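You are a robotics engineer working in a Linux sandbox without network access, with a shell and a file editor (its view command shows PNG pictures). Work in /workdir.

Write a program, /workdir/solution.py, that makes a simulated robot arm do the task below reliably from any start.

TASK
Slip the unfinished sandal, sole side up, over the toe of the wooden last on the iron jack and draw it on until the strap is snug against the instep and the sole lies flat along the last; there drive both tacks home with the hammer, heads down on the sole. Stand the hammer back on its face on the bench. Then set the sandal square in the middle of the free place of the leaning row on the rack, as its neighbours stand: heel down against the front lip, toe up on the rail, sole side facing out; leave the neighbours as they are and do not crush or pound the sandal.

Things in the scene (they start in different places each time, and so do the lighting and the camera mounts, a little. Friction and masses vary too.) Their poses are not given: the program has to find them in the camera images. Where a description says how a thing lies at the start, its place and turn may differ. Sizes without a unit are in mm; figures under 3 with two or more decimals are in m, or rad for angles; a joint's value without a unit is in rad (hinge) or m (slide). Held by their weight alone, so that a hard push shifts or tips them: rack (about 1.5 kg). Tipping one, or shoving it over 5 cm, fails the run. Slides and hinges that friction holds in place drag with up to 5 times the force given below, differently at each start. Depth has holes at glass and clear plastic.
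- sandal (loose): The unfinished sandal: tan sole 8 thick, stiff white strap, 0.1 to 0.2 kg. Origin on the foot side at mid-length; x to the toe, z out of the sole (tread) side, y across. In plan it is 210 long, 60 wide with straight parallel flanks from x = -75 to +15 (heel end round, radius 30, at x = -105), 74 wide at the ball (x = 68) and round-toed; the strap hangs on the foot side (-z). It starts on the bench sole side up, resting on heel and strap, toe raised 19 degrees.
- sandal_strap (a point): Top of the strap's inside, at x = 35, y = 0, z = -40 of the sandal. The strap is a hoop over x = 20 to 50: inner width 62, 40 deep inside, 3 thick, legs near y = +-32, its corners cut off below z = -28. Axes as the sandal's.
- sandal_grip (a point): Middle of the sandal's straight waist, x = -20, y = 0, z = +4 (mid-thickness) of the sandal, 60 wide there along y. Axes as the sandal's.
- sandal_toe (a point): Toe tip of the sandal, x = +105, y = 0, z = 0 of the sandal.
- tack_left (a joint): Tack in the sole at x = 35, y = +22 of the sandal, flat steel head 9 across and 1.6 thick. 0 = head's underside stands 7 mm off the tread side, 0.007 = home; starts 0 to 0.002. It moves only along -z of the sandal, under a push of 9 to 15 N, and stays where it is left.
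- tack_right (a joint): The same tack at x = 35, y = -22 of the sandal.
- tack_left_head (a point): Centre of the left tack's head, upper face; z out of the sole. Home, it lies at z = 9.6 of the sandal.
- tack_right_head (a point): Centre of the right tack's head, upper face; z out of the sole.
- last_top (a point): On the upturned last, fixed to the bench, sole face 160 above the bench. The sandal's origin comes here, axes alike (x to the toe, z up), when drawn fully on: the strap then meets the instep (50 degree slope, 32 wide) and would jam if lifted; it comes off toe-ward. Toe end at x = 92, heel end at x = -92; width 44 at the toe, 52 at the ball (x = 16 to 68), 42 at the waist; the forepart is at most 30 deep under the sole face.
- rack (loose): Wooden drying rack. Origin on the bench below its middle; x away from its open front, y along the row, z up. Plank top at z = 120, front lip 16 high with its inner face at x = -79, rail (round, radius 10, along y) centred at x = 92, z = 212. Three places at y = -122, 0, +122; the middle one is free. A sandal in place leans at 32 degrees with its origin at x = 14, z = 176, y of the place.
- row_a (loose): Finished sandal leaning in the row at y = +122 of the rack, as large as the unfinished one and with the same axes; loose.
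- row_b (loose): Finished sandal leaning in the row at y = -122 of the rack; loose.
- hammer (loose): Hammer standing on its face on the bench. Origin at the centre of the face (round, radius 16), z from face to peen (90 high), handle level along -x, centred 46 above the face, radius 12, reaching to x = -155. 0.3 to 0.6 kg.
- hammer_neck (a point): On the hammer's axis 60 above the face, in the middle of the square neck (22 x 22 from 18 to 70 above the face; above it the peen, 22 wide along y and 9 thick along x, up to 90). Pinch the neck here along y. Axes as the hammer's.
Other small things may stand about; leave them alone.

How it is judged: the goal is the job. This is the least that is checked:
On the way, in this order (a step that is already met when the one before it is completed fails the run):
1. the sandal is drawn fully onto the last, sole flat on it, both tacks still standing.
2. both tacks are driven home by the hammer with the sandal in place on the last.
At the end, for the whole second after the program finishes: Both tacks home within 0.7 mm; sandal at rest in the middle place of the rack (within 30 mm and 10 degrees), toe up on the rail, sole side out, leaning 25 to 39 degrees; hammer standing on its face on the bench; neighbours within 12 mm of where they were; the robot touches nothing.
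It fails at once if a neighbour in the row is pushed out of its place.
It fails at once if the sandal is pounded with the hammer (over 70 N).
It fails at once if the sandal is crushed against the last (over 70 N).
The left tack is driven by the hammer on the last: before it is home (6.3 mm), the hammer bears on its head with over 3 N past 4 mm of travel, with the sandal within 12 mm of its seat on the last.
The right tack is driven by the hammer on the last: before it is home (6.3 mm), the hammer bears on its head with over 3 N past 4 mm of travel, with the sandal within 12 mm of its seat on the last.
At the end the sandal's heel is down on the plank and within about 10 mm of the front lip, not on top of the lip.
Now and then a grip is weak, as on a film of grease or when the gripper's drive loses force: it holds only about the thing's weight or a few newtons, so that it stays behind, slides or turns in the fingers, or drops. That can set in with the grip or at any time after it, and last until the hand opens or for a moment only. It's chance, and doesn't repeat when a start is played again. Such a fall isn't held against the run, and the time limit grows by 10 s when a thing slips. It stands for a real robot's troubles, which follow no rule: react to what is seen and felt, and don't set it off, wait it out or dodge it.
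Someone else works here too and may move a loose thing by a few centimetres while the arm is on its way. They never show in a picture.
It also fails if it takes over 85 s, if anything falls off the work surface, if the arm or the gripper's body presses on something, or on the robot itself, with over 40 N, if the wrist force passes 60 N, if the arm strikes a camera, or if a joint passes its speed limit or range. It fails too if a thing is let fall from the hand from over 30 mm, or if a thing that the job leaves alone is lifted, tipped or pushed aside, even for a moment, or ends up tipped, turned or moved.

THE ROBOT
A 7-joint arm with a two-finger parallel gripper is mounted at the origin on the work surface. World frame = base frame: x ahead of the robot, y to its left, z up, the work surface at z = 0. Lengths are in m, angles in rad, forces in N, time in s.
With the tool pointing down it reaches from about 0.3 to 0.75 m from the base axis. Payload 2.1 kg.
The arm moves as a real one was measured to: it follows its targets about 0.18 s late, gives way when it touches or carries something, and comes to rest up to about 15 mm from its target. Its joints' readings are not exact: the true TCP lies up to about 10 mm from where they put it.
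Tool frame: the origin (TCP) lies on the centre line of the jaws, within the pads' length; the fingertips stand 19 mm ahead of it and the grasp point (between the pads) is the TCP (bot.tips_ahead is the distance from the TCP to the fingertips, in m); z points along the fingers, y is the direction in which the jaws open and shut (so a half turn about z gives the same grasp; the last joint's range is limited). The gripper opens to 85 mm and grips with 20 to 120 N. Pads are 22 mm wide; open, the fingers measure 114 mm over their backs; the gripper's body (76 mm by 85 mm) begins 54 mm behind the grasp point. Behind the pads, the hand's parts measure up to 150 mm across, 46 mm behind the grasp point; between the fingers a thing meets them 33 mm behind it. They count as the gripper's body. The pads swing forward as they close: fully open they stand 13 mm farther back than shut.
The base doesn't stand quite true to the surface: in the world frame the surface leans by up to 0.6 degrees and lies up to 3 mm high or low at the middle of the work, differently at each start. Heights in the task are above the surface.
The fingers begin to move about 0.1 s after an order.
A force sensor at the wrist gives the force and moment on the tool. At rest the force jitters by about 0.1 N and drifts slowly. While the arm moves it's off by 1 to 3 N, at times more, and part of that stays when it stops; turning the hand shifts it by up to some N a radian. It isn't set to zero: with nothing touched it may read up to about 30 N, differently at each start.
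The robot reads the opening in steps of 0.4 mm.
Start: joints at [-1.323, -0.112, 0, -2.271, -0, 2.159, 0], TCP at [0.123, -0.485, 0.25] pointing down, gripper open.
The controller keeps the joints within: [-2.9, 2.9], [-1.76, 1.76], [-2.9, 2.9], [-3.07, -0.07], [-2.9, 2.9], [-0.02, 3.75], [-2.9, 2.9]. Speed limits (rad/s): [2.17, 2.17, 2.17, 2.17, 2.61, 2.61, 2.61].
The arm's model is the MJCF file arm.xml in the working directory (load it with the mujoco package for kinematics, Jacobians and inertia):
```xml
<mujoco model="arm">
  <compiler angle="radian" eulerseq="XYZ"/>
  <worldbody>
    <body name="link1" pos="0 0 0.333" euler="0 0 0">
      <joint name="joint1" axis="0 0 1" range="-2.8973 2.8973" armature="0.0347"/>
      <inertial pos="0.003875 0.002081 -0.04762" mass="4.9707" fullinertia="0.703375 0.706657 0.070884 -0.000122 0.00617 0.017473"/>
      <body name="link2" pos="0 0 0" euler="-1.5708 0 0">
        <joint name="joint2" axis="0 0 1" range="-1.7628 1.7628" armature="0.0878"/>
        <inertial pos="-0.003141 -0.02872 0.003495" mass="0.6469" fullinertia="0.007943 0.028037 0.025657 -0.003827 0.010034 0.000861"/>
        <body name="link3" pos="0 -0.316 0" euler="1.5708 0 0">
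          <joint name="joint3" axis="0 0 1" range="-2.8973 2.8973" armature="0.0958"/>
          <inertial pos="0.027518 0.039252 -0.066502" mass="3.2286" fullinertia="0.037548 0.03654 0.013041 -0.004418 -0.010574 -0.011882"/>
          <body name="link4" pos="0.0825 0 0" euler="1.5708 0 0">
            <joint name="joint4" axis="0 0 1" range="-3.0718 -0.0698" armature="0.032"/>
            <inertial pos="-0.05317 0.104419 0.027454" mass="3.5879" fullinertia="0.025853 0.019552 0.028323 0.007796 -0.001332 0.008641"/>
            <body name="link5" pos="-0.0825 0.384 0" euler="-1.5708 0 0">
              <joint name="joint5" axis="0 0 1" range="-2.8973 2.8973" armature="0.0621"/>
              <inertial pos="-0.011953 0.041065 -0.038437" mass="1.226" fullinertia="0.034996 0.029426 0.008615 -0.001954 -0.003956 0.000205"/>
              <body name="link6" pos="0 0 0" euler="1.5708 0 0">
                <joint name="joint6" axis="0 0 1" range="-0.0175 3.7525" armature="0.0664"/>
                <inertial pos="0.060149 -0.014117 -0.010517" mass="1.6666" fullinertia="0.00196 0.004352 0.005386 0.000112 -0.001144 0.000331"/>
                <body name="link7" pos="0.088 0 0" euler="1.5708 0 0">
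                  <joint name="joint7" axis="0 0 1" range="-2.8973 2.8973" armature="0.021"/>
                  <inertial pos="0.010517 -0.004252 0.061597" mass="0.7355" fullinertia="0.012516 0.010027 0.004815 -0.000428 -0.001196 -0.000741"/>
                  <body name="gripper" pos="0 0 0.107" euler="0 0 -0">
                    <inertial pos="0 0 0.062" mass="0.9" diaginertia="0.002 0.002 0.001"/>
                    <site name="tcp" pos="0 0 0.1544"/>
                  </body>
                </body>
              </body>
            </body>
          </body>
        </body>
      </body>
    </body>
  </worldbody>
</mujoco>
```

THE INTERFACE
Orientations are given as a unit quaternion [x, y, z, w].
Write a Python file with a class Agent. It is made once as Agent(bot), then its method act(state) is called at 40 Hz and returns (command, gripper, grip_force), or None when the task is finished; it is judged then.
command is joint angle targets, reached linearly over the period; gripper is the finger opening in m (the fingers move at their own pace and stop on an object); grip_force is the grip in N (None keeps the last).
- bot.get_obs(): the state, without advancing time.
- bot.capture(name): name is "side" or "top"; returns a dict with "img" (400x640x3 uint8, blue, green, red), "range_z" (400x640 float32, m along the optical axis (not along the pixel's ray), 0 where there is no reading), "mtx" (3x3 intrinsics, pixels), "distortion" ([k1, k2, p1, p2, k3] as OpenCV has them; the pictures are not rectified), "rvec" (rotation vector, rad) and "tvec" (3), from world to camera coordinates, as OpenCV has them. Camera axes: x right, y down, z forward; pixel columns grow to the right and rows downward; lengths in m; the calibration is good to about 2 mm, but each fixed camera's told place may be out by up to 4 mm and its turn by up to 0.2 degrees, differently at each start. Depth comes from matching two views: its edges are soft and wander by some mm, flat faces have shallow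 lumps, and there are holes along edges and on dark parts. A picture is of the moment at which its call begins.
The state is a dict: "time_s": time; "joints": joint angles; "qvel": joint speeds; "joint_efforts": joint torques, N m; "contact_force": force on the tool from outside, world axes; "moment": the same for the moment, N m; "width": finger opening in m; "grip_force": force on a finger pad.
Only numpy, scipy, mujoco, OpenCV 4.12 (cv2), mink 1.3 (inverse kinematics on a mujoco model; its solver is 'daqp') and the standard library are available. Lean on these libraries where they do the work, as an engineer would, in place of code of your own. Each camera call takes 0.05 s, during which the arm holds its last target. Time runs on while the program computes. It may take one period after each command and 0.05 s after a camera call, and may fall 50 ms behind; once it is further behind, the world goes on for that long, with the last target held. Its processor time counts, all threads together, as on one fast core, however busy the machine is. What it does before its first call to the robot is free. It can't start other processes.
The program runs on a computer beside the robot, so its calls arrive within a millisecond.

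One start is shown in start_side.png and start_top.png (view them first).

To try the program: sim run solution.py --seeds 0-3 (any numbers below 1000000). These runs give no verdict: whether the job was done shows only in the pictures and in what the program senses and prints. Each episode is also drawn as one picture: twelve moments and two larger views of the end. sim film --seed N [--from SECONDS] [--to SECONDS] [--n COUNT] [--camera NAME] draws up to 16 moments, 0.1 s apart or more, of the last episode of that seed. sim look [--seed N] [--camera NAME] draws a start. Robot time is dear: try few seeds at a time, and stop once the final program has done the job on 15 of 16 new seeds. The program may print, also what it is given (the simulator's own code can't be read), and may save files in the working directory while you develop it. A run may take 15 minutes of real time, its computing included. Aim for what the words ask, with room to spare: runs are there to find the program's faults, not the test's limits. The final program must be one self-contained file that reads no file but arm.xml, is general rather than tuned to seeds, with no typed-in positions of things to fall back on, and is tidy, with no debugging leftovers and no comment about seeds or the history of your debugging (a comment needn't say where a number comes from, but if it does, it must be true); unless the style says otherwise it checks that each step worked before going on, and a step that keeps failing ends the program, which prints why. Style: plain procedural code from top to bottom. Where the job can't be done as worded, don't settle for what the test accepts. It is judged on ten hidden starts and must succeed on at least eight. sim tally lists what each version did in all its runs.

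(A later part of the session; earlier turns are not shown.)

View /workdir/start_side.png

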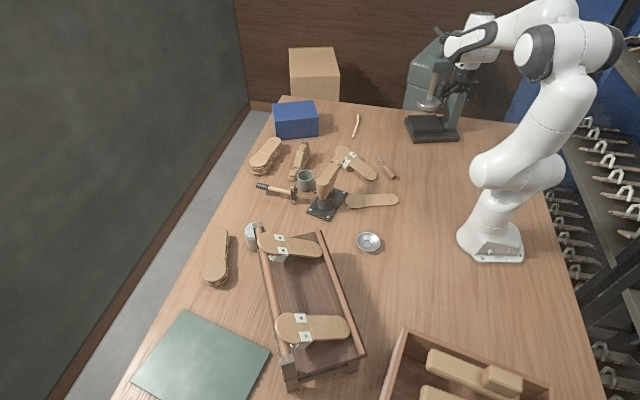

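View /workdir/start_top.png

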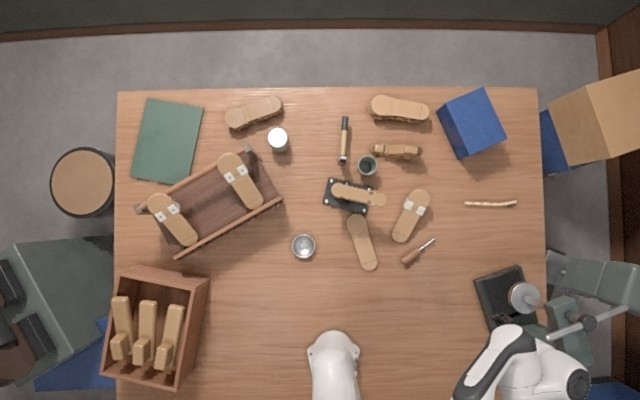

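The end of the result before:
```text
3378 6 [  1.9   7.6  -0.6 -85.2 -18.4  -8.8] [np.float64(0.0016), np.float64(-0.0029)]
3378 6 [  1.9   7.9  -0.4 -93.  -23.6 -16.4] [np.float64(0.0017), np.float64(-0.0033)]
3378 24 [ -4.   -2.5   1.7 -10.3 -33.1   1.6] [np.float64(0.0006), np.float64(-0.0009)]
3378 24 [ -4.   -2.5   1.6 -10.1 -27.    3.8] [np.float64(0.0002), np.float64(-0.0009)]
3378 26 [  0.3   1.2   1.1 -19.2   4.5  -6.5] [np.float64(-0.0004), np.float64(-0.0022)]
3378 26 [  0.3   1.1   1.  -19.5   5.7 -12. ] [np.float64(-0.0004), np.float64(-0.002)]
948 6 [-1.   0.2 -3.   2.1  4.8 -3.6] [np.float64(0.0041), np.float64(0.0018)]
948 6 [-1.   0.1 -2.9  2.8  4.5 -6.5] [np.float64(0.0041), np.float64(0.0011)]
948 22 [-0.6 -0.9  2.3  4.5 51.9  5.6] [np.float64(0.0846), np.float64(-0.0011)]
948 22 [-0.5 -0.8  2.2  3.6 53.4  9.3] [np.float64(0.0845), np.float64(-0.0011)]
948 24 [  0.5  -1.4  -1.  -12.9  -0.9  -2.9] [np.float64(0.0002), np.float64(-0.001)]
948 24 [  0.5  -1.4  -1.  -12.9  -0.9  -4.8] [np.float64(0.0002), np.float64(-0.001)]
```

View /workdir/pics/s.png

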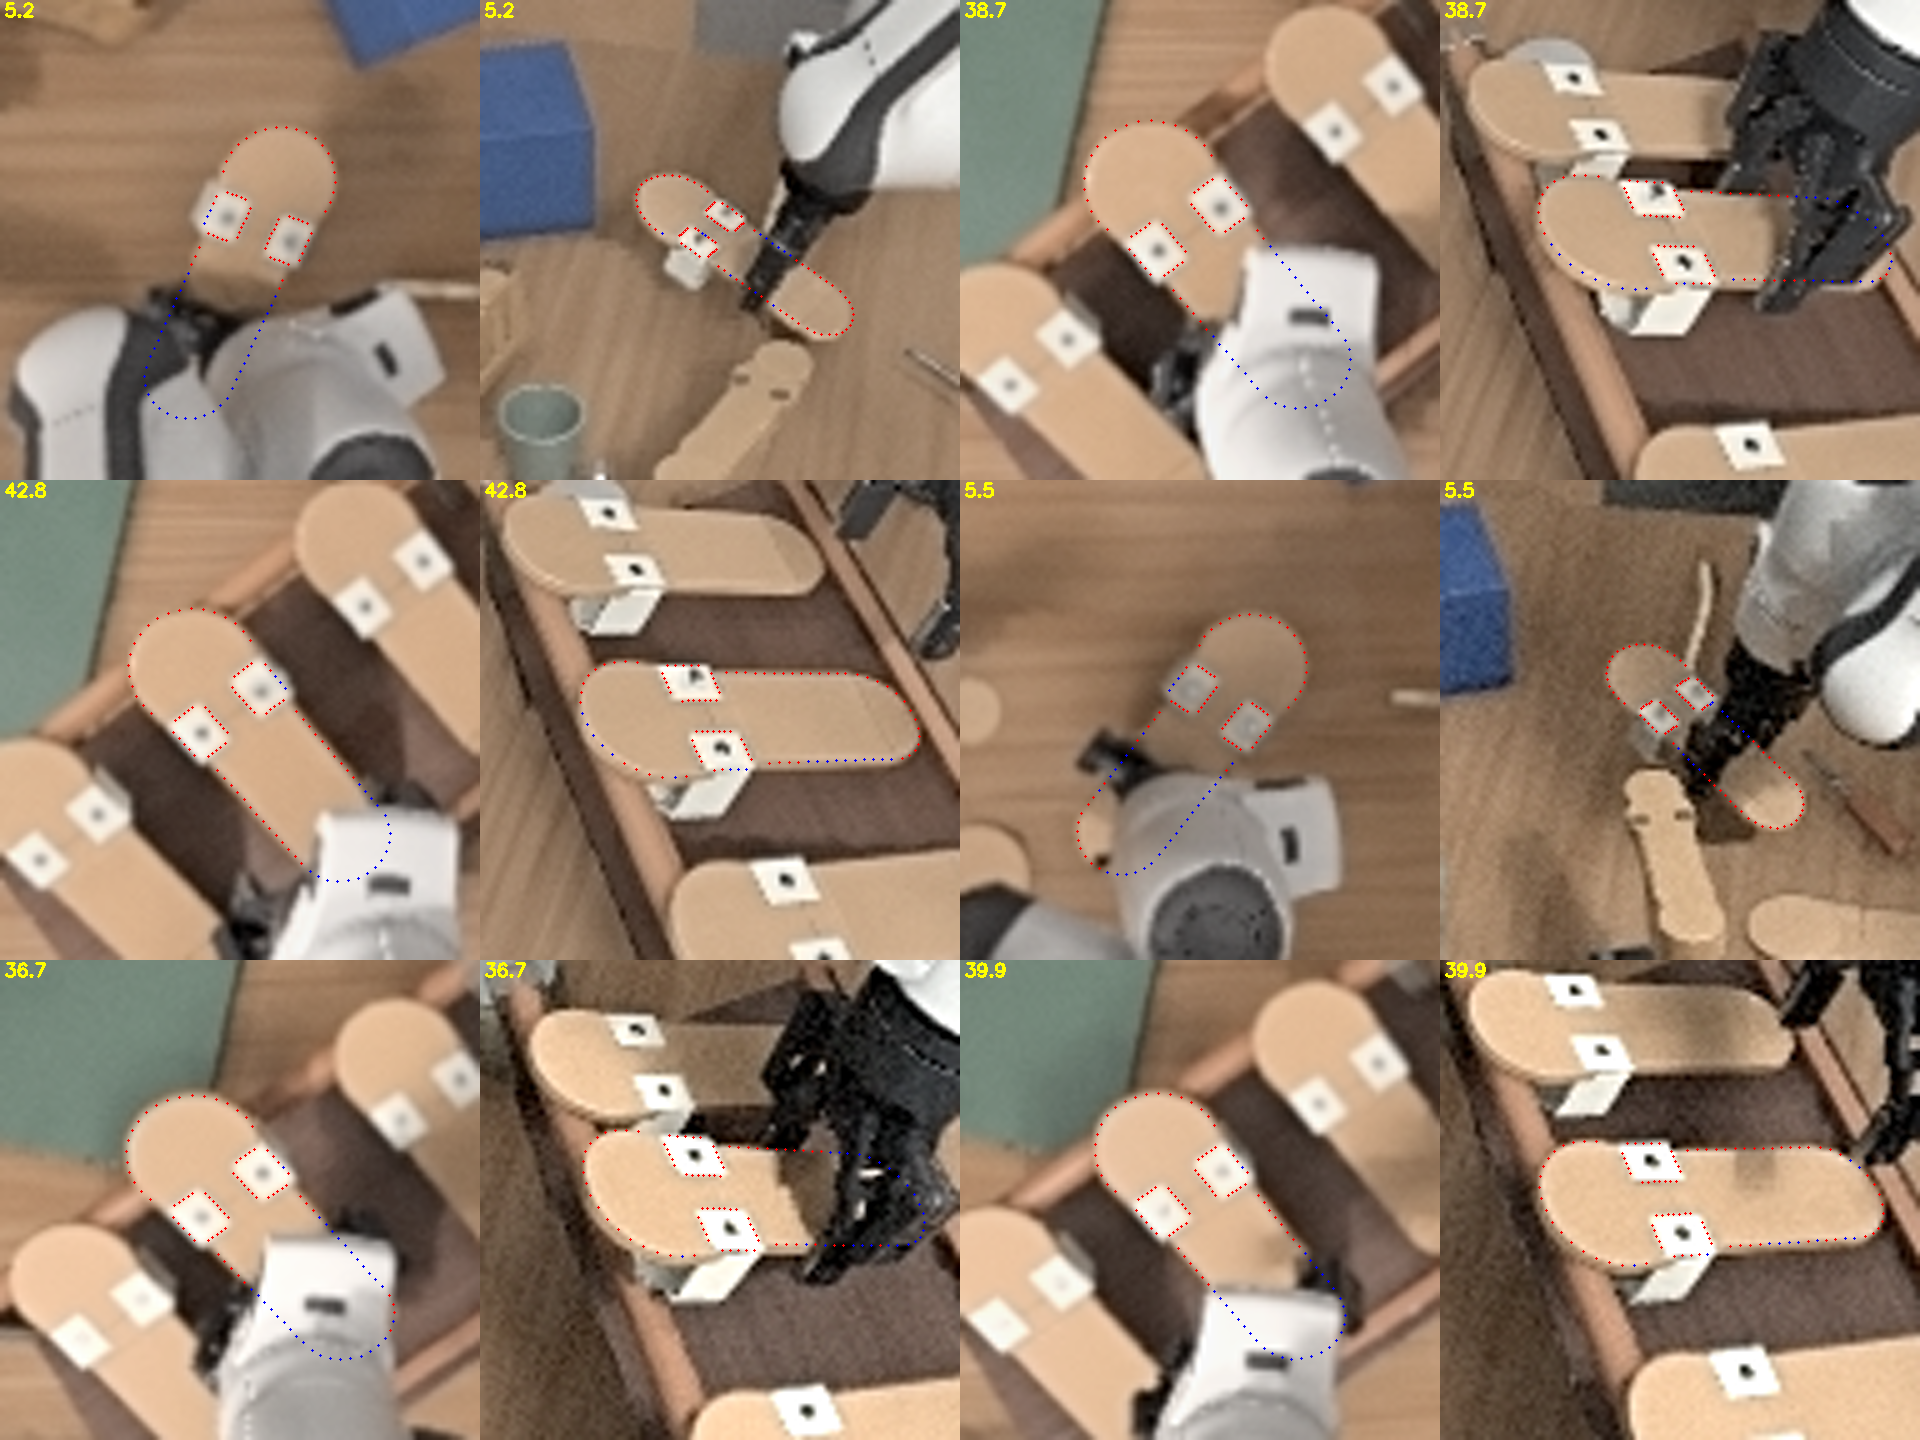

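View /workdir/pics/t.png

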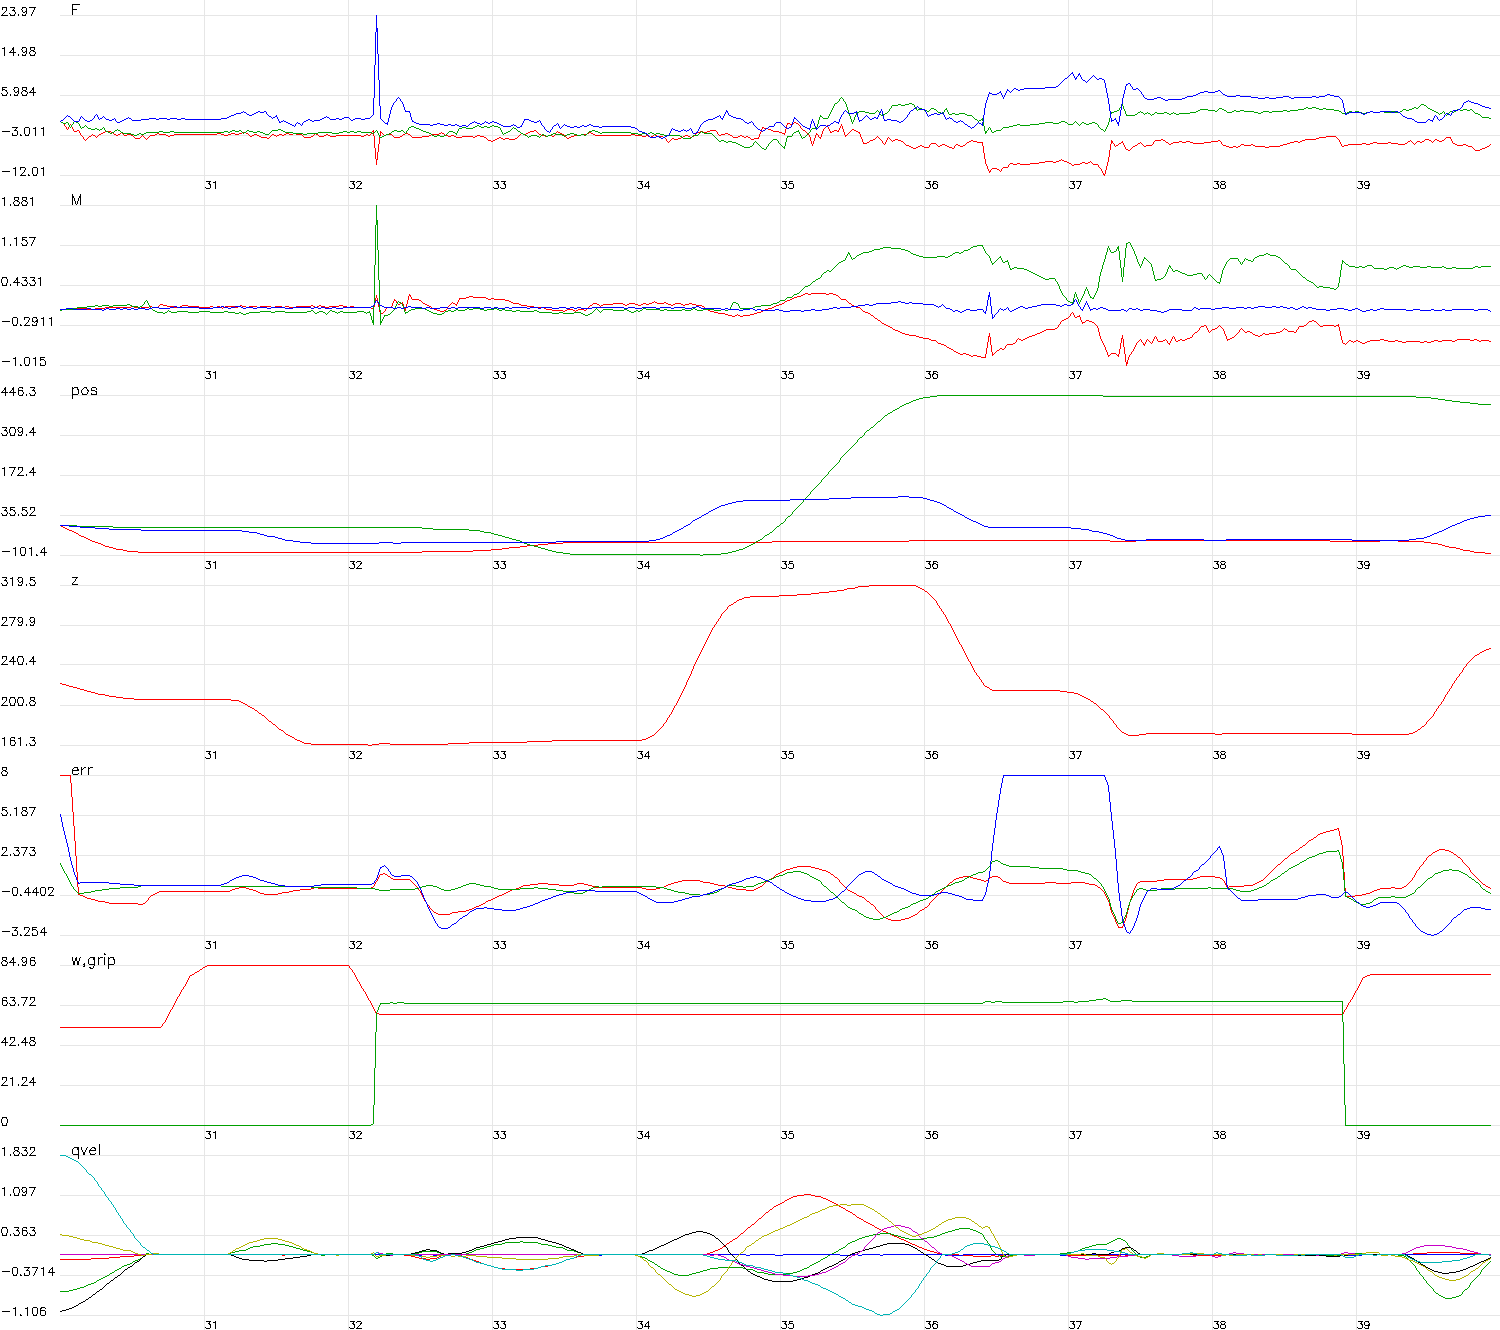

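```bash
cd /workdir; python - <<'E'
s=open('part_head.py').read()
s=s.replace('''

# ---------------------------------------------------------------- poses''','''

class Setback(Exception):
    """A step went wrong in a way that another try may mend."""


# ---------------------------------------------------------------- poses''')
open('part_head.py','w').write(s)
s=open('part_vision.py').read()
s=s.replace('''STANDING = (0.01, 0.01, 1e-5, 1e-4, 1e-4, 0.1)
''','''def evidence(views, thing, T):
    """The match of a fitted pose, plus the share of its outline that lies on image edges."""
    return match(views, thing, [T])[0] + np.mean([edge_terms(view, thing, T, 1.0)[3] for view in views])


STANDING = (0.01, 0.01, 1e-5, 1e-4, 1e-4, 0.1)
LOOSE = (0.008, 0.008, 0.008, 0.03, 0.1, 0.1)
''')
open('part_vision.py','w').write(s)
s=open('part_arm.py').read()
s=s.replace('''    zero = force(r, 4)
    for step in [*path(r.goal, [goal], speed), *[goal] * 6]:
        yield from tick(r, step)''','''    zero = force(r, 4)
    for step in [*path(r.goal, [goal], speed), *[goal] * 6]:
        yield from tick(r, step, soft)''').replace("def move_guarded(r, goal, speed, limit):","def move_guarded(r, goal, speed, limit, soft=None):")
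s=s.replace("SOFT_SPRING = 900.0\n","SOFT_SPRING = 900.0\nVERTICAL = np.outer(UP, UP)\n")
s=s.replace("def move(r, *goals, speed=0.35, soft=None):","def move(r, *goals, speed=0.35):").replace('''    for goal in path(r.goal, goals, speed):
        yield from tick(r, goal, soft)''','''    for goal in path(r.goal, goals, speed):
        yield from tick(r, goal)''')
s=s.replace("turns / 1.1, np.sqrt(turns / 1.2)","turns / 1.0, np.sqrt(turns / 1.1)")
open('part_arm.py','w').write(s)

s=open('part_job.py').read()
a=s.index('def find(');b=s.index('def find_again')
keep=s[a:b]
a=s.index('LAST_BODY');b=s.index('def pick_sandal')
keep2=s[a:b]
new='''# ---------------------------------------------------------------- finding things

def say(r, text):
    print(f"{r.state['time_s']:5.1f} s  {text}")


def look(r):
    """Let the arm come to rest and take both views."""
    yield from hold(r, 0.15)
    return [make_view([r.bot.capture(name)], level) for name, level in r.levels.items()]


'''+keep+'''def find_again(views, thing, rests):
    """Where a thing that stood in one of the poses `rests` stands now, within a few centimetres, and the evidence."""
    starts = [rests[0], *[search_near(views, thing, T, 0.06, 0.35)[0] for T in rests]]
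    seen = [fit(views, thing, T, STANDING) for T in starts]
    scores = np.array([evidence(views, thing, T) for T in seen])
    dbg(f"again {scores.round(2).tolist()}")
    best = scores.argmax() if scores.max() > scores[0] + 0.05 else 0
    return seen[best], scores[best]


def see_held(r, views, thing, held):
    """The pose in the hand of a thing that was at `held` there, and whether it has slid or turned since."""
    H = hand(r)
    guesses = np.array([H @ pose(x, 0, z, lean=lean) @ held for lean in np.radians(np.arange(-90, 91, 4))
                        for x in (-0.024, -0.012, 0, 0.012, 0.024) for z in (-0.016, -0.008, 0, 0.008)])
    starts = [H @ held, *guesses[np.argsort(-match(views, thing, guesses))[:2]]]
    seen = [fit(views, thing, T, (0.008, 0.005, 0.006, 0.006, 0.08, 0.04), H[:3, :3], thing is SANDAL) for T in starts]
    scores = np.array([evidence(views, thing, T) for T in seen]) + [0.06, 0, 0]
    now = inv(H) @ seen[scores.argmax()]
    pitch = rotvec_of(now[:3, :3] @ held[:3, :3].T)[1]
    slide = -apply(now @ inv(held), np.zeros(3))
    dbg(f"held {scores.round(2).tolist()} pitch {pitch*1000:.0f} slide {slide*1000}")
    if abs(pitch) > 0.075 or abs(slide[0]) > 0.012 or abs(slide[2]) > 0.008:
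        return now, True
    T = fit(views, thing, shifted(H @ held, H[:3, :3] @ (now - held)[:3, 3]),
            (0.008, 0.005, 0.004, 0.003, 0.006, 0.03), H[:3, :3], thing is SANDAL)
    dbg(f"  now {coordinates(inv(H) @ T)*1000}")
    return inv(H) @ T, False


def shift_base(r, offset):
    """Take the hand to be `offset` from where the joint readings put it."""
    r.base, r.goal = shifted(r.base, offset), shifted(r.goal, offset)


def correct_base(r):
    """The jaws centre what they hold, so an offset seen across them is the joint readings' error: take it out."""
    H = hand(r)
    across = H[:2, 1]
    r.base_doubt += np.eye(2) * 0.002 ** 2
    gain = r.base_doubt @ across / (across @ r.base_doubt @ across + 0.001 ** 2)
    r.base_doubt -= np.outer(gain, across @ r.base_doubt)
    pinched = apply(r.held, inv(r.held)[:3, 3] * [1, 0, 1])
    shift_base(r, np.r_[gain * pinched[1], 0])
    r.held = inv(hand(r)) @ H @ r.held


def check_grip(r, thing, width, name):
    """Look at the thing in the hand and update r.held; a Setback if the grip has failed. Returns the views."""
    views = yield from look(r)
    if r.state["width"] < width - 0.012:
        r.held = None
        raise Setback(f"the {name} has left the fingers")
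    r.held, slipped = see_held(r, views, thing, r.held)
    if slipped or r.state["grip_force"] < 0.4 * r.grip:
        raise Setback(f"the {name} is slipping in the fingers")
    correct_base(r)
    return views


# ---------------------------------------------------------------- handling the sandal

SANDAL_GRASP = pose(x=-0.020, z=0.001)
SANDAL_WIDTH = 0.060
CLEAR_OF_TOE = 0.120

'''+keep2+'''def lower_onto(r, grasp):
    """Bring the open fingers down round a thing. If one lands on it, step that way and give False."""
    start, zero = r.goal, np.r_[force(r), r.state["moment"]]
    if (yield from move_guarded(r, grasp, 0.07, 6)):
        return True
    if gap(hand(r), grasp)[0] < 0.008:
        yield from move(r, r.goal @ pose(z=0.002))
        return True
    pushed, turned = np.split(np.r_[force(r, 1), r.state["moment"]] - zero, 2)
    side = np.sign((turned + np.cross(SENSOR_TO_TCP * grasp[:3, 2], pushed)) @ grasp[:3, 0])
    say(r, "a finger came down on something")
    yield from move(r, start)
    shift_base(r, -0.007 * side * grasp[:3, 1] * [1, 1, 0])
    yield from move(r, start)
    return False


def pinch(r, width, grip, name):
    """Close the fingers on a thing of known width."""
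    closed = yield from fingers(r, 0.0, grip, VERTICAL)
    if abs(closed - width) > 0.006:
        r.held = None
        raise Setback(f"the fingers closed to {closed * 1000:.0f} mm, not on the {name}")


def take_from_bench(r):
    r.opening = 0.085
    high, hover, grasp = way_to_sandal(r)
    yield from move(r, high, hover)
    for _ in range(5):
        seen, score = find_again((yield from look(r)), SANDAL, [r.sandal])
        if score < 0.4:
            raise Setback("the sandal is no longer where it lay")
        distance, angle = gap(seen, r.sandal)
        if distance > 0.004 or angle > 0.04:
            say(r, "the sandal has been moved")
            r.sandal = seen
            high, hover, grasp = way_to_sandal(r)
            yield from move(r, shifted(r.goal, 0.015 * UP), shifted(hover, 0.015 * UP), hover)
        elif (yield from lower_onto(r, grasp)):
            break
    else:
        raise Failed("the fingers can't be brought round the sandal")
    r.bench_place = r.sandal

    # A pad that arrives first swings the sandal round, and the grip locks it so: then take hold afresh.
    for last_try in (False, False, True):
        yield from pinch(r, SANDAL_WIDTH, 60, "sandal")
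        views = yield from look(r)
        r.sandal = fit(views, SANDAL, fit(views, SANDAL, r.sandal, STANDING), STANDING)
        r.held = inv(hand(r)) @ r.sandal
        dbg(f"pinched {coordinates(r.held)*1000}")
        correct_base(r)
        if abs(yaw_of(r.held)) < 0.03 or last_try:
            break
        yield from fingers(r, 0.072)
        yield from move(r, shifted(r.sandal @ SANDAL_GRASP, (r.goal - grasp)[2, 3] * UP))
    yield from move(r, shifted(hover, 0.005 * UP), speed=0.1)
    yield from check_grip(r, SANDAL, SANDAL_WIDTH, "sandal")
    return high


def take_hold(r):
    """Grip the sandal where it lies on the last or in the rack."""
    grasp = r.sandal @ SANDAL_GRASP
    r.opening = 0.082
    rise = shifted(r.goal, max(0.235 - r.goal[2, 3], 0) * UP)
    yield from move(r, rise, grasp @ pose(z=0.085), grasp @ pose(z=0.04))
    yield from hold(r, 0.15)
    for _ in range(3):
        if (yield from lower_onto(r, grasp)):
            yield from pinch(r, SANDAL_WIDTH, 60, "sandal")
            r.held = inv(hand(r)) @ r.sandal
            return
    raise Failed("the fingers can't be brought round the sandal")


def lay_on_bench(r):
    """Put a sandal that is held askew back where it was picked up, as near its lie at rest as the wrist allows."""
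    lean = min(np.radians(19), np.radians(42) + lean_of(r.held))
    T = pose(*r.bench_place[:2, 3], yaw=yaw_of(r.bench_place), lean=lean)
    lowest = apply(T, np.array([[-0.105, 0, 0], [0.02, 0, -0.043], [0.05, 0, -0.043], [0.105, 0, 0]]))[:, 2].min()
    down = shifted(T, (0.008 - lowest) * UP) @ inv(r.held)
    r.sandal = r.bench_place
    high, hover, grasp = way_to_sandal(r)
    if r.goal[2, 3] > 0.15:
        yield from move(r, shifted(r.goal, max(0.27 - r.goal[2, 3], 0) * UP), shifted(high, 0.05 * UP))
    yield from move(r, shifted(down, (hover - grasp)[:3, 3] * [1, 1, 0] + 0.03 * UP))
    yield from hold(r, 0.15)
    if (yield from move_guarded(r, down, 0.06, 4)):
        yield from feel(r, -UP, 0.012, 0.025, 1.5)
    yield from fingers(r, 0.085)
    yield from move(r, shifted(r.goal, (hover - grasp)[:3, 3] + 0.01 * UP), high)


def see_on_last(r, views):
    guesses = [r.last @ pose(x, y) for x in np.arange(-0.004, 0.09, 0.004) for y in (-0.004, 0, 0.004)]
    return fit(views, SANDAL, guesses[match(views, SANDAL, guesses).argmax()], STANDING)


def see_in_rack(r, views):
    T = search_near(views, SANDAL, r.rack @ PLACE, 0.03, 0.2)[0]
    return fit(views, SANDAL, fit(views, SANDAL, T, LOOSE, T[:3, :3], True), LOOSE, T[:3, :3], True)


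def recover_sandal(r):
    """Set the sandal down if it is still in the hand, stand clear, and find where it lies."""
    if r.held is not None:
        yield from lay_on_bench(r)
    else:
        yield from fingers(r, 0.085)
    r.held = None
    yield from move(r, shifted(r.goal, max(0.25 - r.goal[2, 3], 0) * UP), r.lookout)
    views = yield from look(r)
    found = {"bench": fit(views, SANDAL, search_bench(views, SANDAL, SANDAL_AT_REST, 0.043)[0], STANDING),
             "last": see_on_last(r, views), "rack": see_in_rack(r, views)}
    scores = {place: evidence(views, SANDAL, T) for place, T in found.items()}
    dbg(f"recover {scores}")
    r.place = max(scores, key=scores.get)
    r.sandal = found[r.place]
    if scores[r.place] < 0.9:
        raise Failed("the sandal does not lie sole side up anywhere within reach")


# ---------------------------------------------------------------- onto the last

def sandal_over_last(r, x, z, lean=0.0):
    """The hand's pose that puts the held sandal at x, z of the last."""
    return r.last @ pose(x=x, z=z, lean=lean) @ inv(r.held)


def slip_over_toe(r, *way):
    """Bring the held sandal before the last and slide it on until the instep is near."""
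    for _ in range(3):
        # With the toe raised the hand leans out of the top camera's way.
        yield from move(r, *way, sandal_over_last(r, CLEAR_OF_TOE + 0.01, 0.066, np.radians(28)))
        yield from check_grip(r, SANDAL, SANDAL_WIDTH, "sandal")
        yield from move(r, sandal_over_last(r, CLEAR_OF_TOE, 0.008))
        yield from hold(r, 0.25)
        if not (yield from feel(r, -UP, 0.016, 0.015, 1.5)):
            yield from move(r, sandal_over_last(r, CLEAR_OF_TOE, 0.02))
            yield from check_grip(r, SANDAL, SANDAL_WIDTH, "sandal")
            raise Setback("the sole did not meet the last")
        start = shifted(r.goal, 0.0008 * UP)
        dbg(f"touch {coordinates(inv(r.last) @ hand(r) @ r.held) * 1000}")
        if (yield from move_guarded(r, shifted(start, (0.012 - CLEAR_OF_TOE) * r.last[:3, 0]), 0.06, 7, VERTICAL)):
            return
        say(r, "the strap caught on the last")
        dbg(f"  at {coordinates(inv(r.last) @ hand(r) @ r.held) * 1000}")
        yield from move(r, start, speed=0.08)
        way = [shifted(start, 0.012 * UP)]
    raise Failed("the strap keeps catching on the last")


def draw_snug(r):
    """Lay the sole on the last, pull the strap against the instep, and let go."""
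    toeward = r.last[:3, 0]
    soft = VERTICAL + np.outer(toeward, toeward)
    yield from feel(r, -UP, 0.006, 0.015, 1.5)
    snug = yield from feel(r, -toeward, 0.022, 0.02, 7, soft)
    dbg(f"snug {snug} {coordinates(inv(r.last) @ hand(r) @ r.held) * 1000}")
    yield from hold(r, 0.1, soft)
    yield from fingers(r, 0.085, soft=soft)
    r.held = None


def put_on_last(r):
    for _ in range(4):
        try:
            if r.place == "bench":
                high = yield from take_from_bench(r)
                yield from slip_over_toe(r, high)
            else:
                yield from take_hold(r)
                yield from move_guarded(r, sandal_over_last(r, 0.012, 0.001), 0.05, 7, VERTICAL)
                yield from hold(r, 0.15)
            yield from draw_snug(r)
            yield from move(r, shifted(r.goal, 0.065 * UP), shifted(r.hammer @ HAMMER_GRASP, 0.16 * UP))
            views = yield from look(r)
            r.sandal, r.place = see_on_last(r, views), "last"
            dbg(f"on last {evidence(views, SANDAL, r.sandal):.2f} {coordinates(inv(r.last) @ r.sandal) * 1000}")
            if evidence(views, SANDAL, r.sandal) < 0.5:
                raise Setback("the sandal did not stay on the last")
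            x, y, _, yaw, _, _ = coordinates(inv(r.last) @ r.sandal)
            if x < 0.005 and abs(y) < 0.0045 and abs(yaw) < 0.06:
                return say(r, "the sandal is on the last")
            say(r, "the sandal is not fully on")
        except Setback as trouble:
            say(r, trouble)
            yield from recover_sandal(r)
    raise Failed("the sandal could not be drawn onto the last")


# ---------------------------------------------------------------- the hammer

HAMMER_GRASP = pose(z=0.068, yaw=np.pi)
HAMMER_WIDTH = 0.022
HAMMER_OPENING = 0.052
HAMMER_TIPPED = pose(x=-0.016) @ pose(lean=np.arctan2(34, 139)) @ pose(x=0.016)  # on its rim and its handle's end
HAMMER_RIM = arc((0, 0, 0), 16, 0, 330, 12)[:, :3]


def upright(T):
    return pose(*T[:2, 3], yaw=yaw_of(T))


def see_hammer(r, views):
    other = upright(r.hammer) @ (HAMMER_TIPPED if lean_of(r.hammer) < 0.1 else pose())
    seen, score = find_again(views, HAMMER, [r.hammer, other])
    if score < 0.4:
        raise Failed("the hammer is not standing where it should")
    return seen


def take_hammer(r):
    r.opening = HAMMER_OPENING
    yield from move(r, r.hammer @ HAMMER_GRASP @ pose(z=0.06))
    for _ in range(5):
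        seen = see_hammer(r, (yield from look(r)))
        distance, angle = gap(seen, r.hammer)
        dbg(f"hammer moved {distance*1000:.1f} {angle*1000:.0f}")
        r.hammer = seen
        if distance > 0.006 or angle > 0.08:
            say(r, "the hammer has been moved")
            yield from move(r, r.hammer @ HAMMER_GRASP @ pose(z=0.06))
        elif (yield from lower_onto(r, r.hammer @ HAMMER_GRASP)):
            break
    else:
        raise Failed("the fingers can't be brought round the hammer")
    yield from pinch(r, HAMMER_WIDTH, 110, "hammer")
    r.held = inv(hand(r)) @ r.hammer
    r.hammer = upright(r.hammer)
    yield from move(r, shifted(r.hammer, 0.016 * UP) @ inv(r.held))
    yield from check_hammer(r)


def check_hammer(r):
    """As check_grip; but the face's height in the hand, known from the bench, is better than the cameras'."""
    height = r.held[2, 3]
    yield from check_grip(r, HAMMER, HAMMER_WIDTH, "hammer")
    r.held[2, 3] = height


def press_tack(r, home):
    """Push the hammer's face down to a hard stop. True if that was at the height `home`."""
    zero, heights, loads = force(r, 4)[2], [], []
    limit = 28
    for n in range(220):
        yield from tick(r, shifted(r.goal, -0.022 * DT * min((n + 1) / 6, 1) * UP), VERTICAL)
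        heights.append((hand(r) @ r.held)[2, 3] - home)
        loads.append(force(r)[2] - zero)
        if loads[-1] > limit and heights[-1] > 0.003 and limit < 45:
            limit = 45
        if loads[-1] > limit or heights[-1] < -0.025:
            break
    travel = heights[np.argmax(np.array(loads) > 4)] - heights[-1]
    dbg(f"pressed travel {travel*1000:.1f} end {heights[-1]*1000:.1f} load {loads[-1]:.1f}")
    if heights[-1] < -0.006:
        # It has slid up between the pads. Standing on the sole under the palm, it can be gripped afresh.
        say(r, "the hammer slid in the fingers")
        yield from move_guarded(r, shifted(hand(r), -0.008 * UP), 0.1, 100, VERTICAL)
        yield from fingers(r, 0.034, soft=VERTICAL)
        halt(r)
        yield from pinch(r, HAMMER_WIDTH, 110, "hammer")
        r.held = shifted(r.held, (home - (hand(r) @ r.held)[2, 3]) * UP)
        return False
    halt(r)
    return loads[-1] > limit and (heights[-1] < 0.002 or travel > 0.004 and heights[-1] < 0.004)


def hammer_tacks(r, standing):
    """Drive the tacks at the listed y of the sandal, striking each from the list as it goes home."""
    rise = 0.205
    for _ in range(5):
        tack = apply(r.sandal, np.array([0.035, standing[0], 0.0096]))
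        above = pose(*(tack + 0.015 * UP), yaw=yaw_of(r.hammer))
        lifted = shifted(r.goal, (rise - (r.goal @ r.held)[2, 3]) * UP)
        yield from move(r, lifted, shifted(above, 0.012 * UP) @ inv(r.held), above @ inv(r.held))
        yield from check_hammer(r)
        if gap(r.goal @ r.held, above)[0] > 0.003:
            yield from move(r, above @ inv(r.held))
            yield from hold(r, 0.15)
        if (yield from press_tack(r, tack[2])):
            say(r, f"the {'left' if standing.pop(0) > 0 else 'right'} tack is home")
        if not standing:
            return
        rise = 0.192
    raise Failed("a tack won't go home")


def stand_hammer(r):
    """Stand the hammer where it came from, let go and rise."""
    if r.goal[2, 3] > 0.15:
        yield from move(r, shifted(r.goal, 0.03 * UP), pose(*r.hammer[:2, 3], r.goal[2, 3] + 0.03, yaw_of(r.goal)),
                        shifted(r.hammer, 0.04 * UP) @ inv(r.held))
        views = yield from look(r)
        if r.state["width"] < 0.01:
            r.held = None
            return
        now, slipped = see_held(r, views, HAMMER, r.held)
        r.held = now if slipped else r.held
    if (yield from move_guarded(r, shifted(r.hammer, 0.005 * UP) @ inv(r.held), 0.06, 5)):
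        yield from feel(r, -UP, 0.02, 0.018, 3)
    dbg(f"stood {(hand(r) @ r.held)[2, 3] * 1000:.1f}")


def drive_tacks(r):
    standing = [0.021, -0.021]
    for _ in range(4):
        try:
            yield from take_hammer(r)
            if standing:
                yield from hammer_tacks(r, standing)
        except Setback as trouble:
            say(r, trouble)
        if r.held is not None:
            yield from stand_hammer(r)
        yield from fingers(r, HAMMER_OPENING, soft=VERTICAL)
        r.held = None
        yield from move(r, shifted(r.goal, 0.065 * UP), speed=0.15)
        views = yield from look(r)
        r.hammer, r.sandal = see_hammer(r, views), see_on_last(r, views)
        dbg(f"on last {evidence(views, SANDAL, r.sandal):.2f} {coordinates(inv(r.last) @ r.sandal) * 1000}")
        if not standing and lean_of(r.hammer) < 0.1:
            return say(r, "the hammer stands on the bench")
    raise Failed("the hammer keeps slipping")


# ---------------------------------------------------------------- into the rack

def sandal_over_place(r, forward, up, lean=0.03):
    """The hand's pose that puts the held sandal's heel so far from its place, leaning by so much more."""
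    heel = shifted(r.rack @ PLACE @ pose(x=-0.105), forward * r.rack[:3, 0] + up * UP)
    return heel @ pose(lean=lean) @ pose(x=0.105) @ inv(r.held)


def draw_off(r):
    yield from take_hold(r)
    yield from hold(r, 0.1)
    if r.state["grip_force"] < 0.4 * r.grip:
        r.held = None
        raise Setback("the grip on the sandal is weak")
    yield from move(r, shifted(r.goal, 0.008 * r.last[:3, 0] + 0.002 * UP))
    if not (yield from move_guarded(r, sandal_over_last(r, CLEAR_OF_TOE - 0.015, 0.002), 0.09, 10, VERTICAL)):
        r.held = None
        raise Setback("the sandal caught on the last")
    return shifted(r.goal, 0.085 * UP + 0.015 * r.last[:3, 0])


def lean_in_rack(r, *way):
    """Carry the sandal in from the rack's open front, stand its heel against the lip, and let go."""
    yield from move(r, *way, sandal_over_place(r, -0.10, 0.11, -0.15))
    views = yield from check_grip(r, SANDAL, SANDAL_WIDTH, "sandal")
    r.rack = find_again(views, RACK, [r.rack])[0]
    # The strap clears the rail only on a slant, and the heel clears the lip only from above.
    yield from move(r, sandal_over_place(r, -0.022, 0.058))
    views = yield from check_grip(r, SANDAL, SANDAL_WIDTH, "sandal")
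    r.rack = fit(views, RACK, r.rack, STANDING)
    for forward, up in ((0.002, 0.022), (0.007, 0.005)):
        if not (yield from move_guarded(r, sandal_over_place(r, forward, up), 0.06, 4)):
            yield from move(r, sandal_over_place(r, -0.022, 0.058), speed=0.1)
            raise Setback("the sandal met something on its way into the rack")
    a = yield from feel(r, -UP, 0.012, 0.012, 1.5)
    dbg(f"plank {a} {(inv(r.rack) @ hand(r) @ r.held @ pose(x=-0.105))[:3, 3] * 1000}")
    yield from move(r, shifted(r.goal, 0.0008 * UP))
    yield from hold(r, 0.2)
    a = yield from feel(r, -r.rack[:3, 0], 0.012, 0.012, 2)
    dbg(f"lip {a} {(inv(r.rack) @ hand(r) @ r.held @ pose(x=-0.105))[:3, 3] * 1000}")
    yield from fingers(r, 0.08, soft=np.eye(3))
    r.held = None
    yield from move(r, r.goal @ pose(z=0.11))


def put_in_rack(r):
    for _ in range(4):
        try:
            if r.place == "last":
                way = [(yield from draw_off(r))]
            elif r.place == "bench":
                way = [shifted((yield from take_from_bench(r)), 0.04 * UP)]
            else:
                yield from take_hold(r)
                way = [shifted(r.goal, 0.02 * UP), shifted(r.goal, 0.02 * UP) @ pose(z=0.05)]
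            yield from lean_in_rack(r, *way)
            views = yield from look(r)
            r.sandal, r.place = see_in_rack(r, views), "rack"
            dbg(f"placed {evidence(views, SANDAL, r.sandal):.2f} {coordinates(inv(r.rack) @ r.sandal) * 1000}")
            if evidence(views, SANDAL, r.sandal) < 0.7:
                raise Setback("the sandal did not stay in the rack")
            distance, angle = gap(r.sandal @ pose(x=-0.105), r.rack @ PLACE @ pose(x=-0.105))
            if distance < 0.007 and angle < 0.08:
                return say(r, "the sandal stands in the row")
            say(r, "the sandal is not square in its place")
        except Setback as trouble:
            say(r, trouble)
            yield from recover_sandal(r)
    raise Failed("the sandal could not be stood in the rack")


# ---------------------------------------------------------------- the job

def job(r):
    survey(r)
    r.place, r.held = "bench", None
    # The hand starts beside the sole press: draw in towards the base before swinging round.
    r.lookout = shifted(r.goal, np.r_[-0.11 * r.goal[:2, 3] / np.linalg.norm(r.goal[:2, 3]), 0])
    yield from move(r, r.lookout)
    yield from put_on_last(r)
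    yield from drive_tacks(r)
    yield from put_in_rack(r)


'''+s[s.index('class Agent'):]
open('part_job.py','w').write(new)
s=open('part_arm.py').read().replace("FLANGE_TO_TCP = 0.1544","SENSOR_TO_TCP = 0.2614");open('part_arm.py','w').write(s)
s=open('dev_tail.py').read().replace("class Agent(_Agent)","def dbg(t): say(_R[0],'   . '+t)\nclass Agent(_Agent)").replace("_SAY.append((r.state['time_s'],t))","_SAY.append((r.state['time_s'],str(t)))");open('dev_tail.py','w').write(s)
E
cat > mk.sh <<'E'
cat part_head.py part_shapes.py part_vision.py part_arm.py part_job.py > full.py; grep -v '^ *dbg(' full.py > solution.py; cat full.py dev_tail.py > dev.py
E
sh mk.sh; time sim run dev.py --seeds 0,2,3,4
```

```text
seed 0: ran (51.78 s, 0.31 s of it while the program computed)
  peaks (forces smoothed over 0.04 s; joint_speed as a share of its limit): {'wrist_N': 42.5, 'joint_speed': 0.91}
  printed:
    log 3378
      3.1 s     . again [1.26, 1.27]
      4.6 s     . pinched [ 21.9   7.4  -2.5 -93.8   0.4 -31.3]
      5.9 s     . pinched [19.7 -0.6 -1.1 -3.2 -1.  -1. ]
      6.7 s     . held [1.29, 1.24, 1.24] pitch 68 slide [-0.  -2.3  0.8]
      6.7 s     .   now [ 20.1   1.   -4.9  17.9 -14.9  -2.2]
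      9.4 s     . held [0.78, 0.73, 0.74] pitch 49 slide [-10.1   7.2   1.7]
      9.4 s     .   now [ 31.4  -7.   -6.6  -9.3 -18.9  -2.1]
     11.4 s     . touch [120.6   0.2  -1.9   0.3   0.6   0.9]
     14.8 s     . snug True [ 2.1  0.2 -0.2 -0.6  0.1 -0.5]
     18.1 s     . on last 0.94 [3.9 0.1 0.  8.1 0.  0. ]
     18.1 s  the sandal is on the last
     19.1 s     . again [0.98, 0.98, 0.29]
     19.1 s     . hammer moved 6.3 45
     19.1 s  the hammer has been moved
     19.6 s     . again [1.05, 1.04, 0.36]
     19.6 s     . hammer moved 0.3 2
     21.8 s     . held [0.99, 0.93, 0.92] pitch 18 slide [-0.1 -0.6 -5. ]
     21.8 s     .   now [   -0.5    -0.4   -65.3 -3139.5     2.8    -0.1]
     23.7 s     . held [1.07, 1.02, 1.01] pitch 62 slide [-3.1 -0.3  3.5]
     23.7 s     .   now [    0.5    -1.6   -76.5 -3133.3    13.3    -0.1]
     26.7 s     . pressed travel 7.6 end 2.8 load 45.0
     26.7 s  the left tack is home
     27.7 s     . held [1.11, 1.04, 1.04] pitch 53 slide [-1.6 -1.1  3. ]
     27.7 s     .   now [    0.2    -0.9   -75.6 -3132.6    22.6    -0.2]
     30.8 s     . pressed travel 7.5 end 2.8 load 45.4
     30.8 s  the right tack is home
     32.6 s     . held [1.06, 1.0, 1.04] pitch 27 slide [ 0.7 -1.   3.9]
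     32.6 s     .   now [   -1.4    -0.6   -74.9 -3135.8    25.6    -0.2]
     33.7 s     . stood 4.8
     34.9 s     . again [0.99, 0.98, 0.31]
     34.9 s     . on last 0.93 [3.8 0.  0.  7.3 0.  0. ]
     34.9 s  the hammer stands on the bench
     44.2 s     . held [1.22, 1.12, 1.17] pitch 18 slide [ 7.6  3.4 -2.9]
     44.2 s     .   now [12.5 -4.1 -0.4  4.7 -5.8 -0.6]
     44.2 s     . again [1.39, 1.39]
     45.2 s     . held [1.24, 1.19, 1.17] pitch -9 slide [ 0.   0.6 -0.9]
     45.2 s     .   now [10.  -0.9  1.7  9.1 -3.5  0.6]
     47.7 s     . plank True [-67.7  -0.2 119.5]
     49.1 s     . lip True [-74.6  -0.2 120.9]
     50.4 s     . placed 1.49 [ 13.9   0.6 176.5  -6.5 565.4 -34.2]
     50.4 s  the sandal stands in the row
seed 2: ran (50.85 s, 0.42 s of it while the program computed)
  peaks (forces smoothed over 0.04 s; joint_speed as a share of its limit): {'wrist_N': 25.79, 'joint_speed': 0.97}; upsets: ['sandal was moved 19 mm at 2.2 s']
  printed:
    log 252
      3.3 s     . again [1.17, 1.22]
      3.3 s  the sandal has been moved
      4.3 s     . again [1.19, 1.19]
      5.8 s     . pinched [ 21.5   6.6  -2.2 -48.5  -0.3 -15.6]
      7.0 s     . pinched [19.7 -0.8 -1.2  5.  -0.6  2.8]
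      7.8 s     . held [1.15, 1.08, 1.09] pitch 11 slide [-0.4 -2.7 -2.4]
      7.8 s     .   now [20.5  2.3  0.9 -2.4 -4.1  2.1]
     10.7 s     . held [0.76, 0.7, 0.71] pitch 20 slide [-0.   2.2  3.1]
     10.7 s     .   now [ 21.6  -2.5  -2.4 -29.8  -5.8   1.9]
     12.7 s     . touch [120.5   0.   -0.7  -1.2   0.8   0.3]
     16.2 s     . snug True [ 0.7  0.9 -0.  -0.1  0.3  1. ]
     19.1 s     . on last 1.56 [2.1 0.3 0.  3.5 0.  0. ]
     19.1 s  the sandal is on the last
     20.1 s     . again [0.86, 0.86, 0.32]
     20.1 s     . hammer moved 2.2 13
     22.2 s     . held [0.87, 0.83, 0.8] pitch 18 slide [ 1.5  2.9 -3.5]
     22.2 s     .   now [   -2.1    -3.8   -67.  -3127.6     1.9     0.4]
     24.2 s     . held [0.97, 0.91, 0.93] pitch 19 slide [-2.2 -2.5 -2.5]
     24.2 s     .   now [  -0.2    1.2  -67.6 3153.4    5.1    0.4]
     26.6 s     . pressed travel 7.7 end -0.7 load 28.3
     26.6 s  the left tack is home
     27.6 s     . held [1.09, 1.04, 1.05] pitch 37 slide [-0.5 -2.2 -4.7]
     27.6 s     .   now [  -0.9    0.9  -66.8 3147.5   10.7    0.3]
     30.0 s     . pressed travel 7.7 end -0.6 load 28.3
     30.0 s  the right tack is home
     31.9 s     . held [0.87, 0.8, 0.81] pitch -12 slide [0.1 3.7 1.3]
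     31.9 s     .   now [   -0.8    -3.2   -68.8 -3122.4     9.5     0.3]
     33.3 s     . stood -0.0
     34.5 s     . again [0.9, 0.91, 0.27]
     34.5 s     . on last 1.44 [2.3 0.1 0.  6.8 0.  0. ]
     34.5 s  the hammer stands on the bench
     43.2 s     . held [1.21, 1.15, 1.16] pitch 33 slide [ 6.8  4.5 -3. ]
     43.2 s     .   now [12.7 -5.4 -1.  -1.4  0.8 -1.3]
     43.2 s     . again [1.5, 1.5]
     44.2 s     . held [1.26, 1.22, 1.19] pitch -8 slide [-0.   0.7 -0.4]
     44.2 s     .   now [ 9.8 -1.2  1.   4.3  2.2  0.1]
     46.8 s     . plank True [-67.6  -0.4 119.5]
     48.1 s     . lip True [-74.9  -0.4 120.9]
     49.5 s     . placed 1.53 [ 14.1   0.7 176.2  -3.1 568.1 -25.7]
     49.5 s  the sandal stands in the row
seed 3: ran (51.25 s, 0.47 s of it while the program computed)
  peaks (forces smoothed over 0.04 s; joint_speed as a share of its limit): {'wrist_N': 24.62, 'joint_speed': 0.93}; upsets: ['sandal was moved 25 mm at 1.9 s']
  printed:
    log 3053
      3.1 s     . again [0.48, 1.1]
      3.1 s  the sandal has been moved
      4.2 s     . again [1.2, 1.2]
      5.6 s     . pinched [ 21.1   5.5  -2.2 -32.6  -0.3 -10.2]
      6.8 s     . pinched [19.7  0.1 -1.4 -5.4 -1.3 -1.6]
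      7.6 s     . held [1.27, 1.21, 1.21] pitch 2 slide [-0.3 -1.5 -1.7]
      7.6 s     .   now [20.1  1.3  0.7 -4.1 -3.6 -2.9]
     10.2 s     . held [0.7, 0.65, 0.64] pitch 27 slide [-6.2  7.3  3.1]
     10.2 s     .   now [27.1 -6.9 -2.9 -3.2 -5.8 -3.3]
     12.0 s     . touch [120.7   0.4   0.8  -1.2   0.9  -0.1]
     15.8 s     . snug True [-0.4  0.5  1.6  0.1  0.7  0.9]
     18.8 s     . on last 1.37 [  1.4  -0.3   0.  -14.2   0.   -0. ]
     18.8 s  the sandal is on the last
     19.8 s     . again [0.86, 0.86, 0.14]
     19.8 s     . hammer moved 1.4 3
     21.9 s     . held [0.9, 0.85, 0.83] pitch 24 slide [ 0.8  3.9 -3.2]
     21.9 s     .   now [   -1.5    -5.9   -67.8 -3103.5     2.5    -0.3]
     23.8 s     . held [0.99, 0.89, 0.92] pitch 30 slide [-2.  -4.3 -2.5]
     23.8 s     .   now [   0.3    3.   -68.3 3171.9    6.3   -0.4]
     26.6 s     . pressed travel 7.7 end -1.1 load 28.2
     26.6 s  the left tack is home
     27.6 s     . held [0.96, 0.68, 0.9] pitch 30 slide [-0.9 -1.9 -3.6]
     27.6 s     .   now [   0.1    1.1  -67.4 3166.5   12.    -0.5]
     30.1 s     . pressed travel 6.5 end -1.1 load 28.5
     30.1 s  the right tack is home
     32.0 s     . held [1.02, 0.97, 0.96] pitch -9 slide [1.5 3.1 1.2]
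     32.0 s     .   now [   -1.1    -2.5   -69.1 -3115.1    10.7    -0.5]
     33.4 s     . stood -0.0
     34.6 s     . again [0.91, 0.91, 0.08]
     34.6 s     . on last 1.43 [  1.4  -0.3   0.  -13.    0.    0. ]
     34.6 s  the hammer stands on the bench
     43.5 s     . held [1.27, 1.21, 1.21] pitch 36 slide [ 7.5  5.4 -1.4]
     43.5 s     .   now [12.4 -6.7 -2.8  1.5 -2.5 -0.9]
     43.5 s     . again [1.52, 1.52]
     44.6 s     . held [1.33, 1.26, 1.22] pitch -2 slide [ 0.2  0.5 -0.9]
     44.6 s     .   now [ 8.6 -1.2 -0.2  3.5 -1.9  0.1]
     47.2 s     . plank True [-67.8  -0.2 118.1]
     48.5 s     . lip True [-74.8  -0.1 119.4]
     49.9 s     . placed 1.62 [ 13.8   1.2 175.7  -3.  565.7 -18.6]
     49.9 s  the sandal stands in the row
seed 4: stopped at 43.11 s: the program stopped with an error, or used up its computing time (43.11 s, 0.56 s of it while the program computed)
  peaks (forces smoothed over 0.04 s; joint_speed as a share of its limit): {'wrist_N': 24.71, 'joint_speed': 0.9}
  printed:
    Traceback (most recent call last):
      File "/workdir/dev.py", line 1080, in act
        while _CAP: _pk.dump(('c',*_CAP.pop(0),{k:getattr(r,k,None) for k in('levels','sandal','last','hammer','rack')}),s.f)
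                    ~~~~~~~~^^^^^^^^^^^^^^^^^^^^^^^^^^^^^^^^^^^^^^^^^^^^^^^^^^^^^^^^^^^^^^^^^^^^^^^^^^^^^^^^^^^^^^^^^^^^^^^^^
    OSError: [Errno 27] File too large
    log 7630
      3.2 s     . again [1.16, 1.16]
      5.6 s     . pinched [ 20.4   4.4  -1.7 -54.9   0.  -18.8]
      6.8 s     . pinched [19.4 -0.1 -1.4  2.  -0.3  0.4]
      8.1 s     . held [1.12, 1.06, 1.06] pitch -5 slide [0.1 0.6 3.7]
      8.1 s     .   now [19.3 -0.6 -5.2  2.7  0.7 -0.4]
     10.8 s     . held [0.76, 0.7, 0.7] pitch -16 slide [-10.3   7.7   1.3]
     10.8 s     .   now [29.2 -7.9 -6.   8.7  2.9 -0.4]
     12.8 s     . touch [120.5  -0.2  -1.2  -0.5   0.4  -0.6]
     16.4 s     . snug True [-1.6 -0.5 -0.8 -0.9  0.5  0.3]
     19.3 s     . on last 1.46 [ 2.2 -2.5 -0.  15.4 -0.   0. ]
     19.3 s  the sandal is on the last
     20.3 s     . again [0.49, 0.54, 0.23]
     20.3 s     . hammer moved 1.4 28
     22.4 s     . held [0.49, 0.44, 0.47] pitch 124 slide [-7.2  2.   4.3]
     22.4 s  the hammer is slipping in the fingers
     22.8 s     . stood 8.5
     24.0 s     . again [0.62, 0.62, 0.31]
     24.0 s     . on last 0.79 [ 2.6 -2.  -0.  15.9  0.   0. ]
     24.7 s     . again [0.47, 0.49, 0.24]
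     24.7 s     . hammer moved 5.8 57
     26.9 s     . held [0.49, 0.45, 0.43] pitch 84 slide [-4.7  3.   6.8]
     26.9 s  the hammer is slipping in the fingers
     28.8 s     . stood -12.6
     30.0 s     . again [0.64, 0.63, 0.19]
     30.0 s     . on last 0.76 [ 2.6 -1.6 -0.   7.7  0.   0. ]
     30.6 s     . again [0.51, 0.52, 0.27]
     30.6 s     . hammer moved 1.4 20
     32.8 s     . held [0.63, 0.57, 0.59] pitch 21 slide [-3.1  3.9  0.9]
     32.8 s     .   now [    2.4    -5.9   -72.1 -3095.5     1.8     0.8]
     34.8 s     . held [0.79, 0.75, 0.78] pitch -9 slide [-1.9  1.1  6.9]
     34.8 s     .   now [    5.3    -1.6   -75.6 -3079.9     0.1     0.8]
     37.2 s     . pressed travel 7.5 end -0.9 load 28.4
     37.2 s  the left tack is home
     38.3 s     . held [0.86, 0.76, 0.76] pitch 15 slide [0.9 5.2 2.9]
     38.3 s     .   now [    4.     -5.9   -73.1 -3033.4     1.6     0.7]
     41.1 s     . pressed travel 7.6 end -0.9 load 28.1
     41.1 s  the right tack is home
     43.0 s     . held [0.56, 0.44, 0.43] pitch -58 slide [ 1.9 -0.2 13.5]
seed 0 drawn, picture: /workdir/pics/film_17_0.png
seed 2 drawn, picture: /workdir/pics/film_17_2.png
seed 3 drawn, picture: /workdir/pics/film_17_3.png
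seed 4 drawn, picture: /workdir/pics/film_17_4.png
4 run

real	3m19.669s
user	0m0.065s
sys	0m0.017s
```

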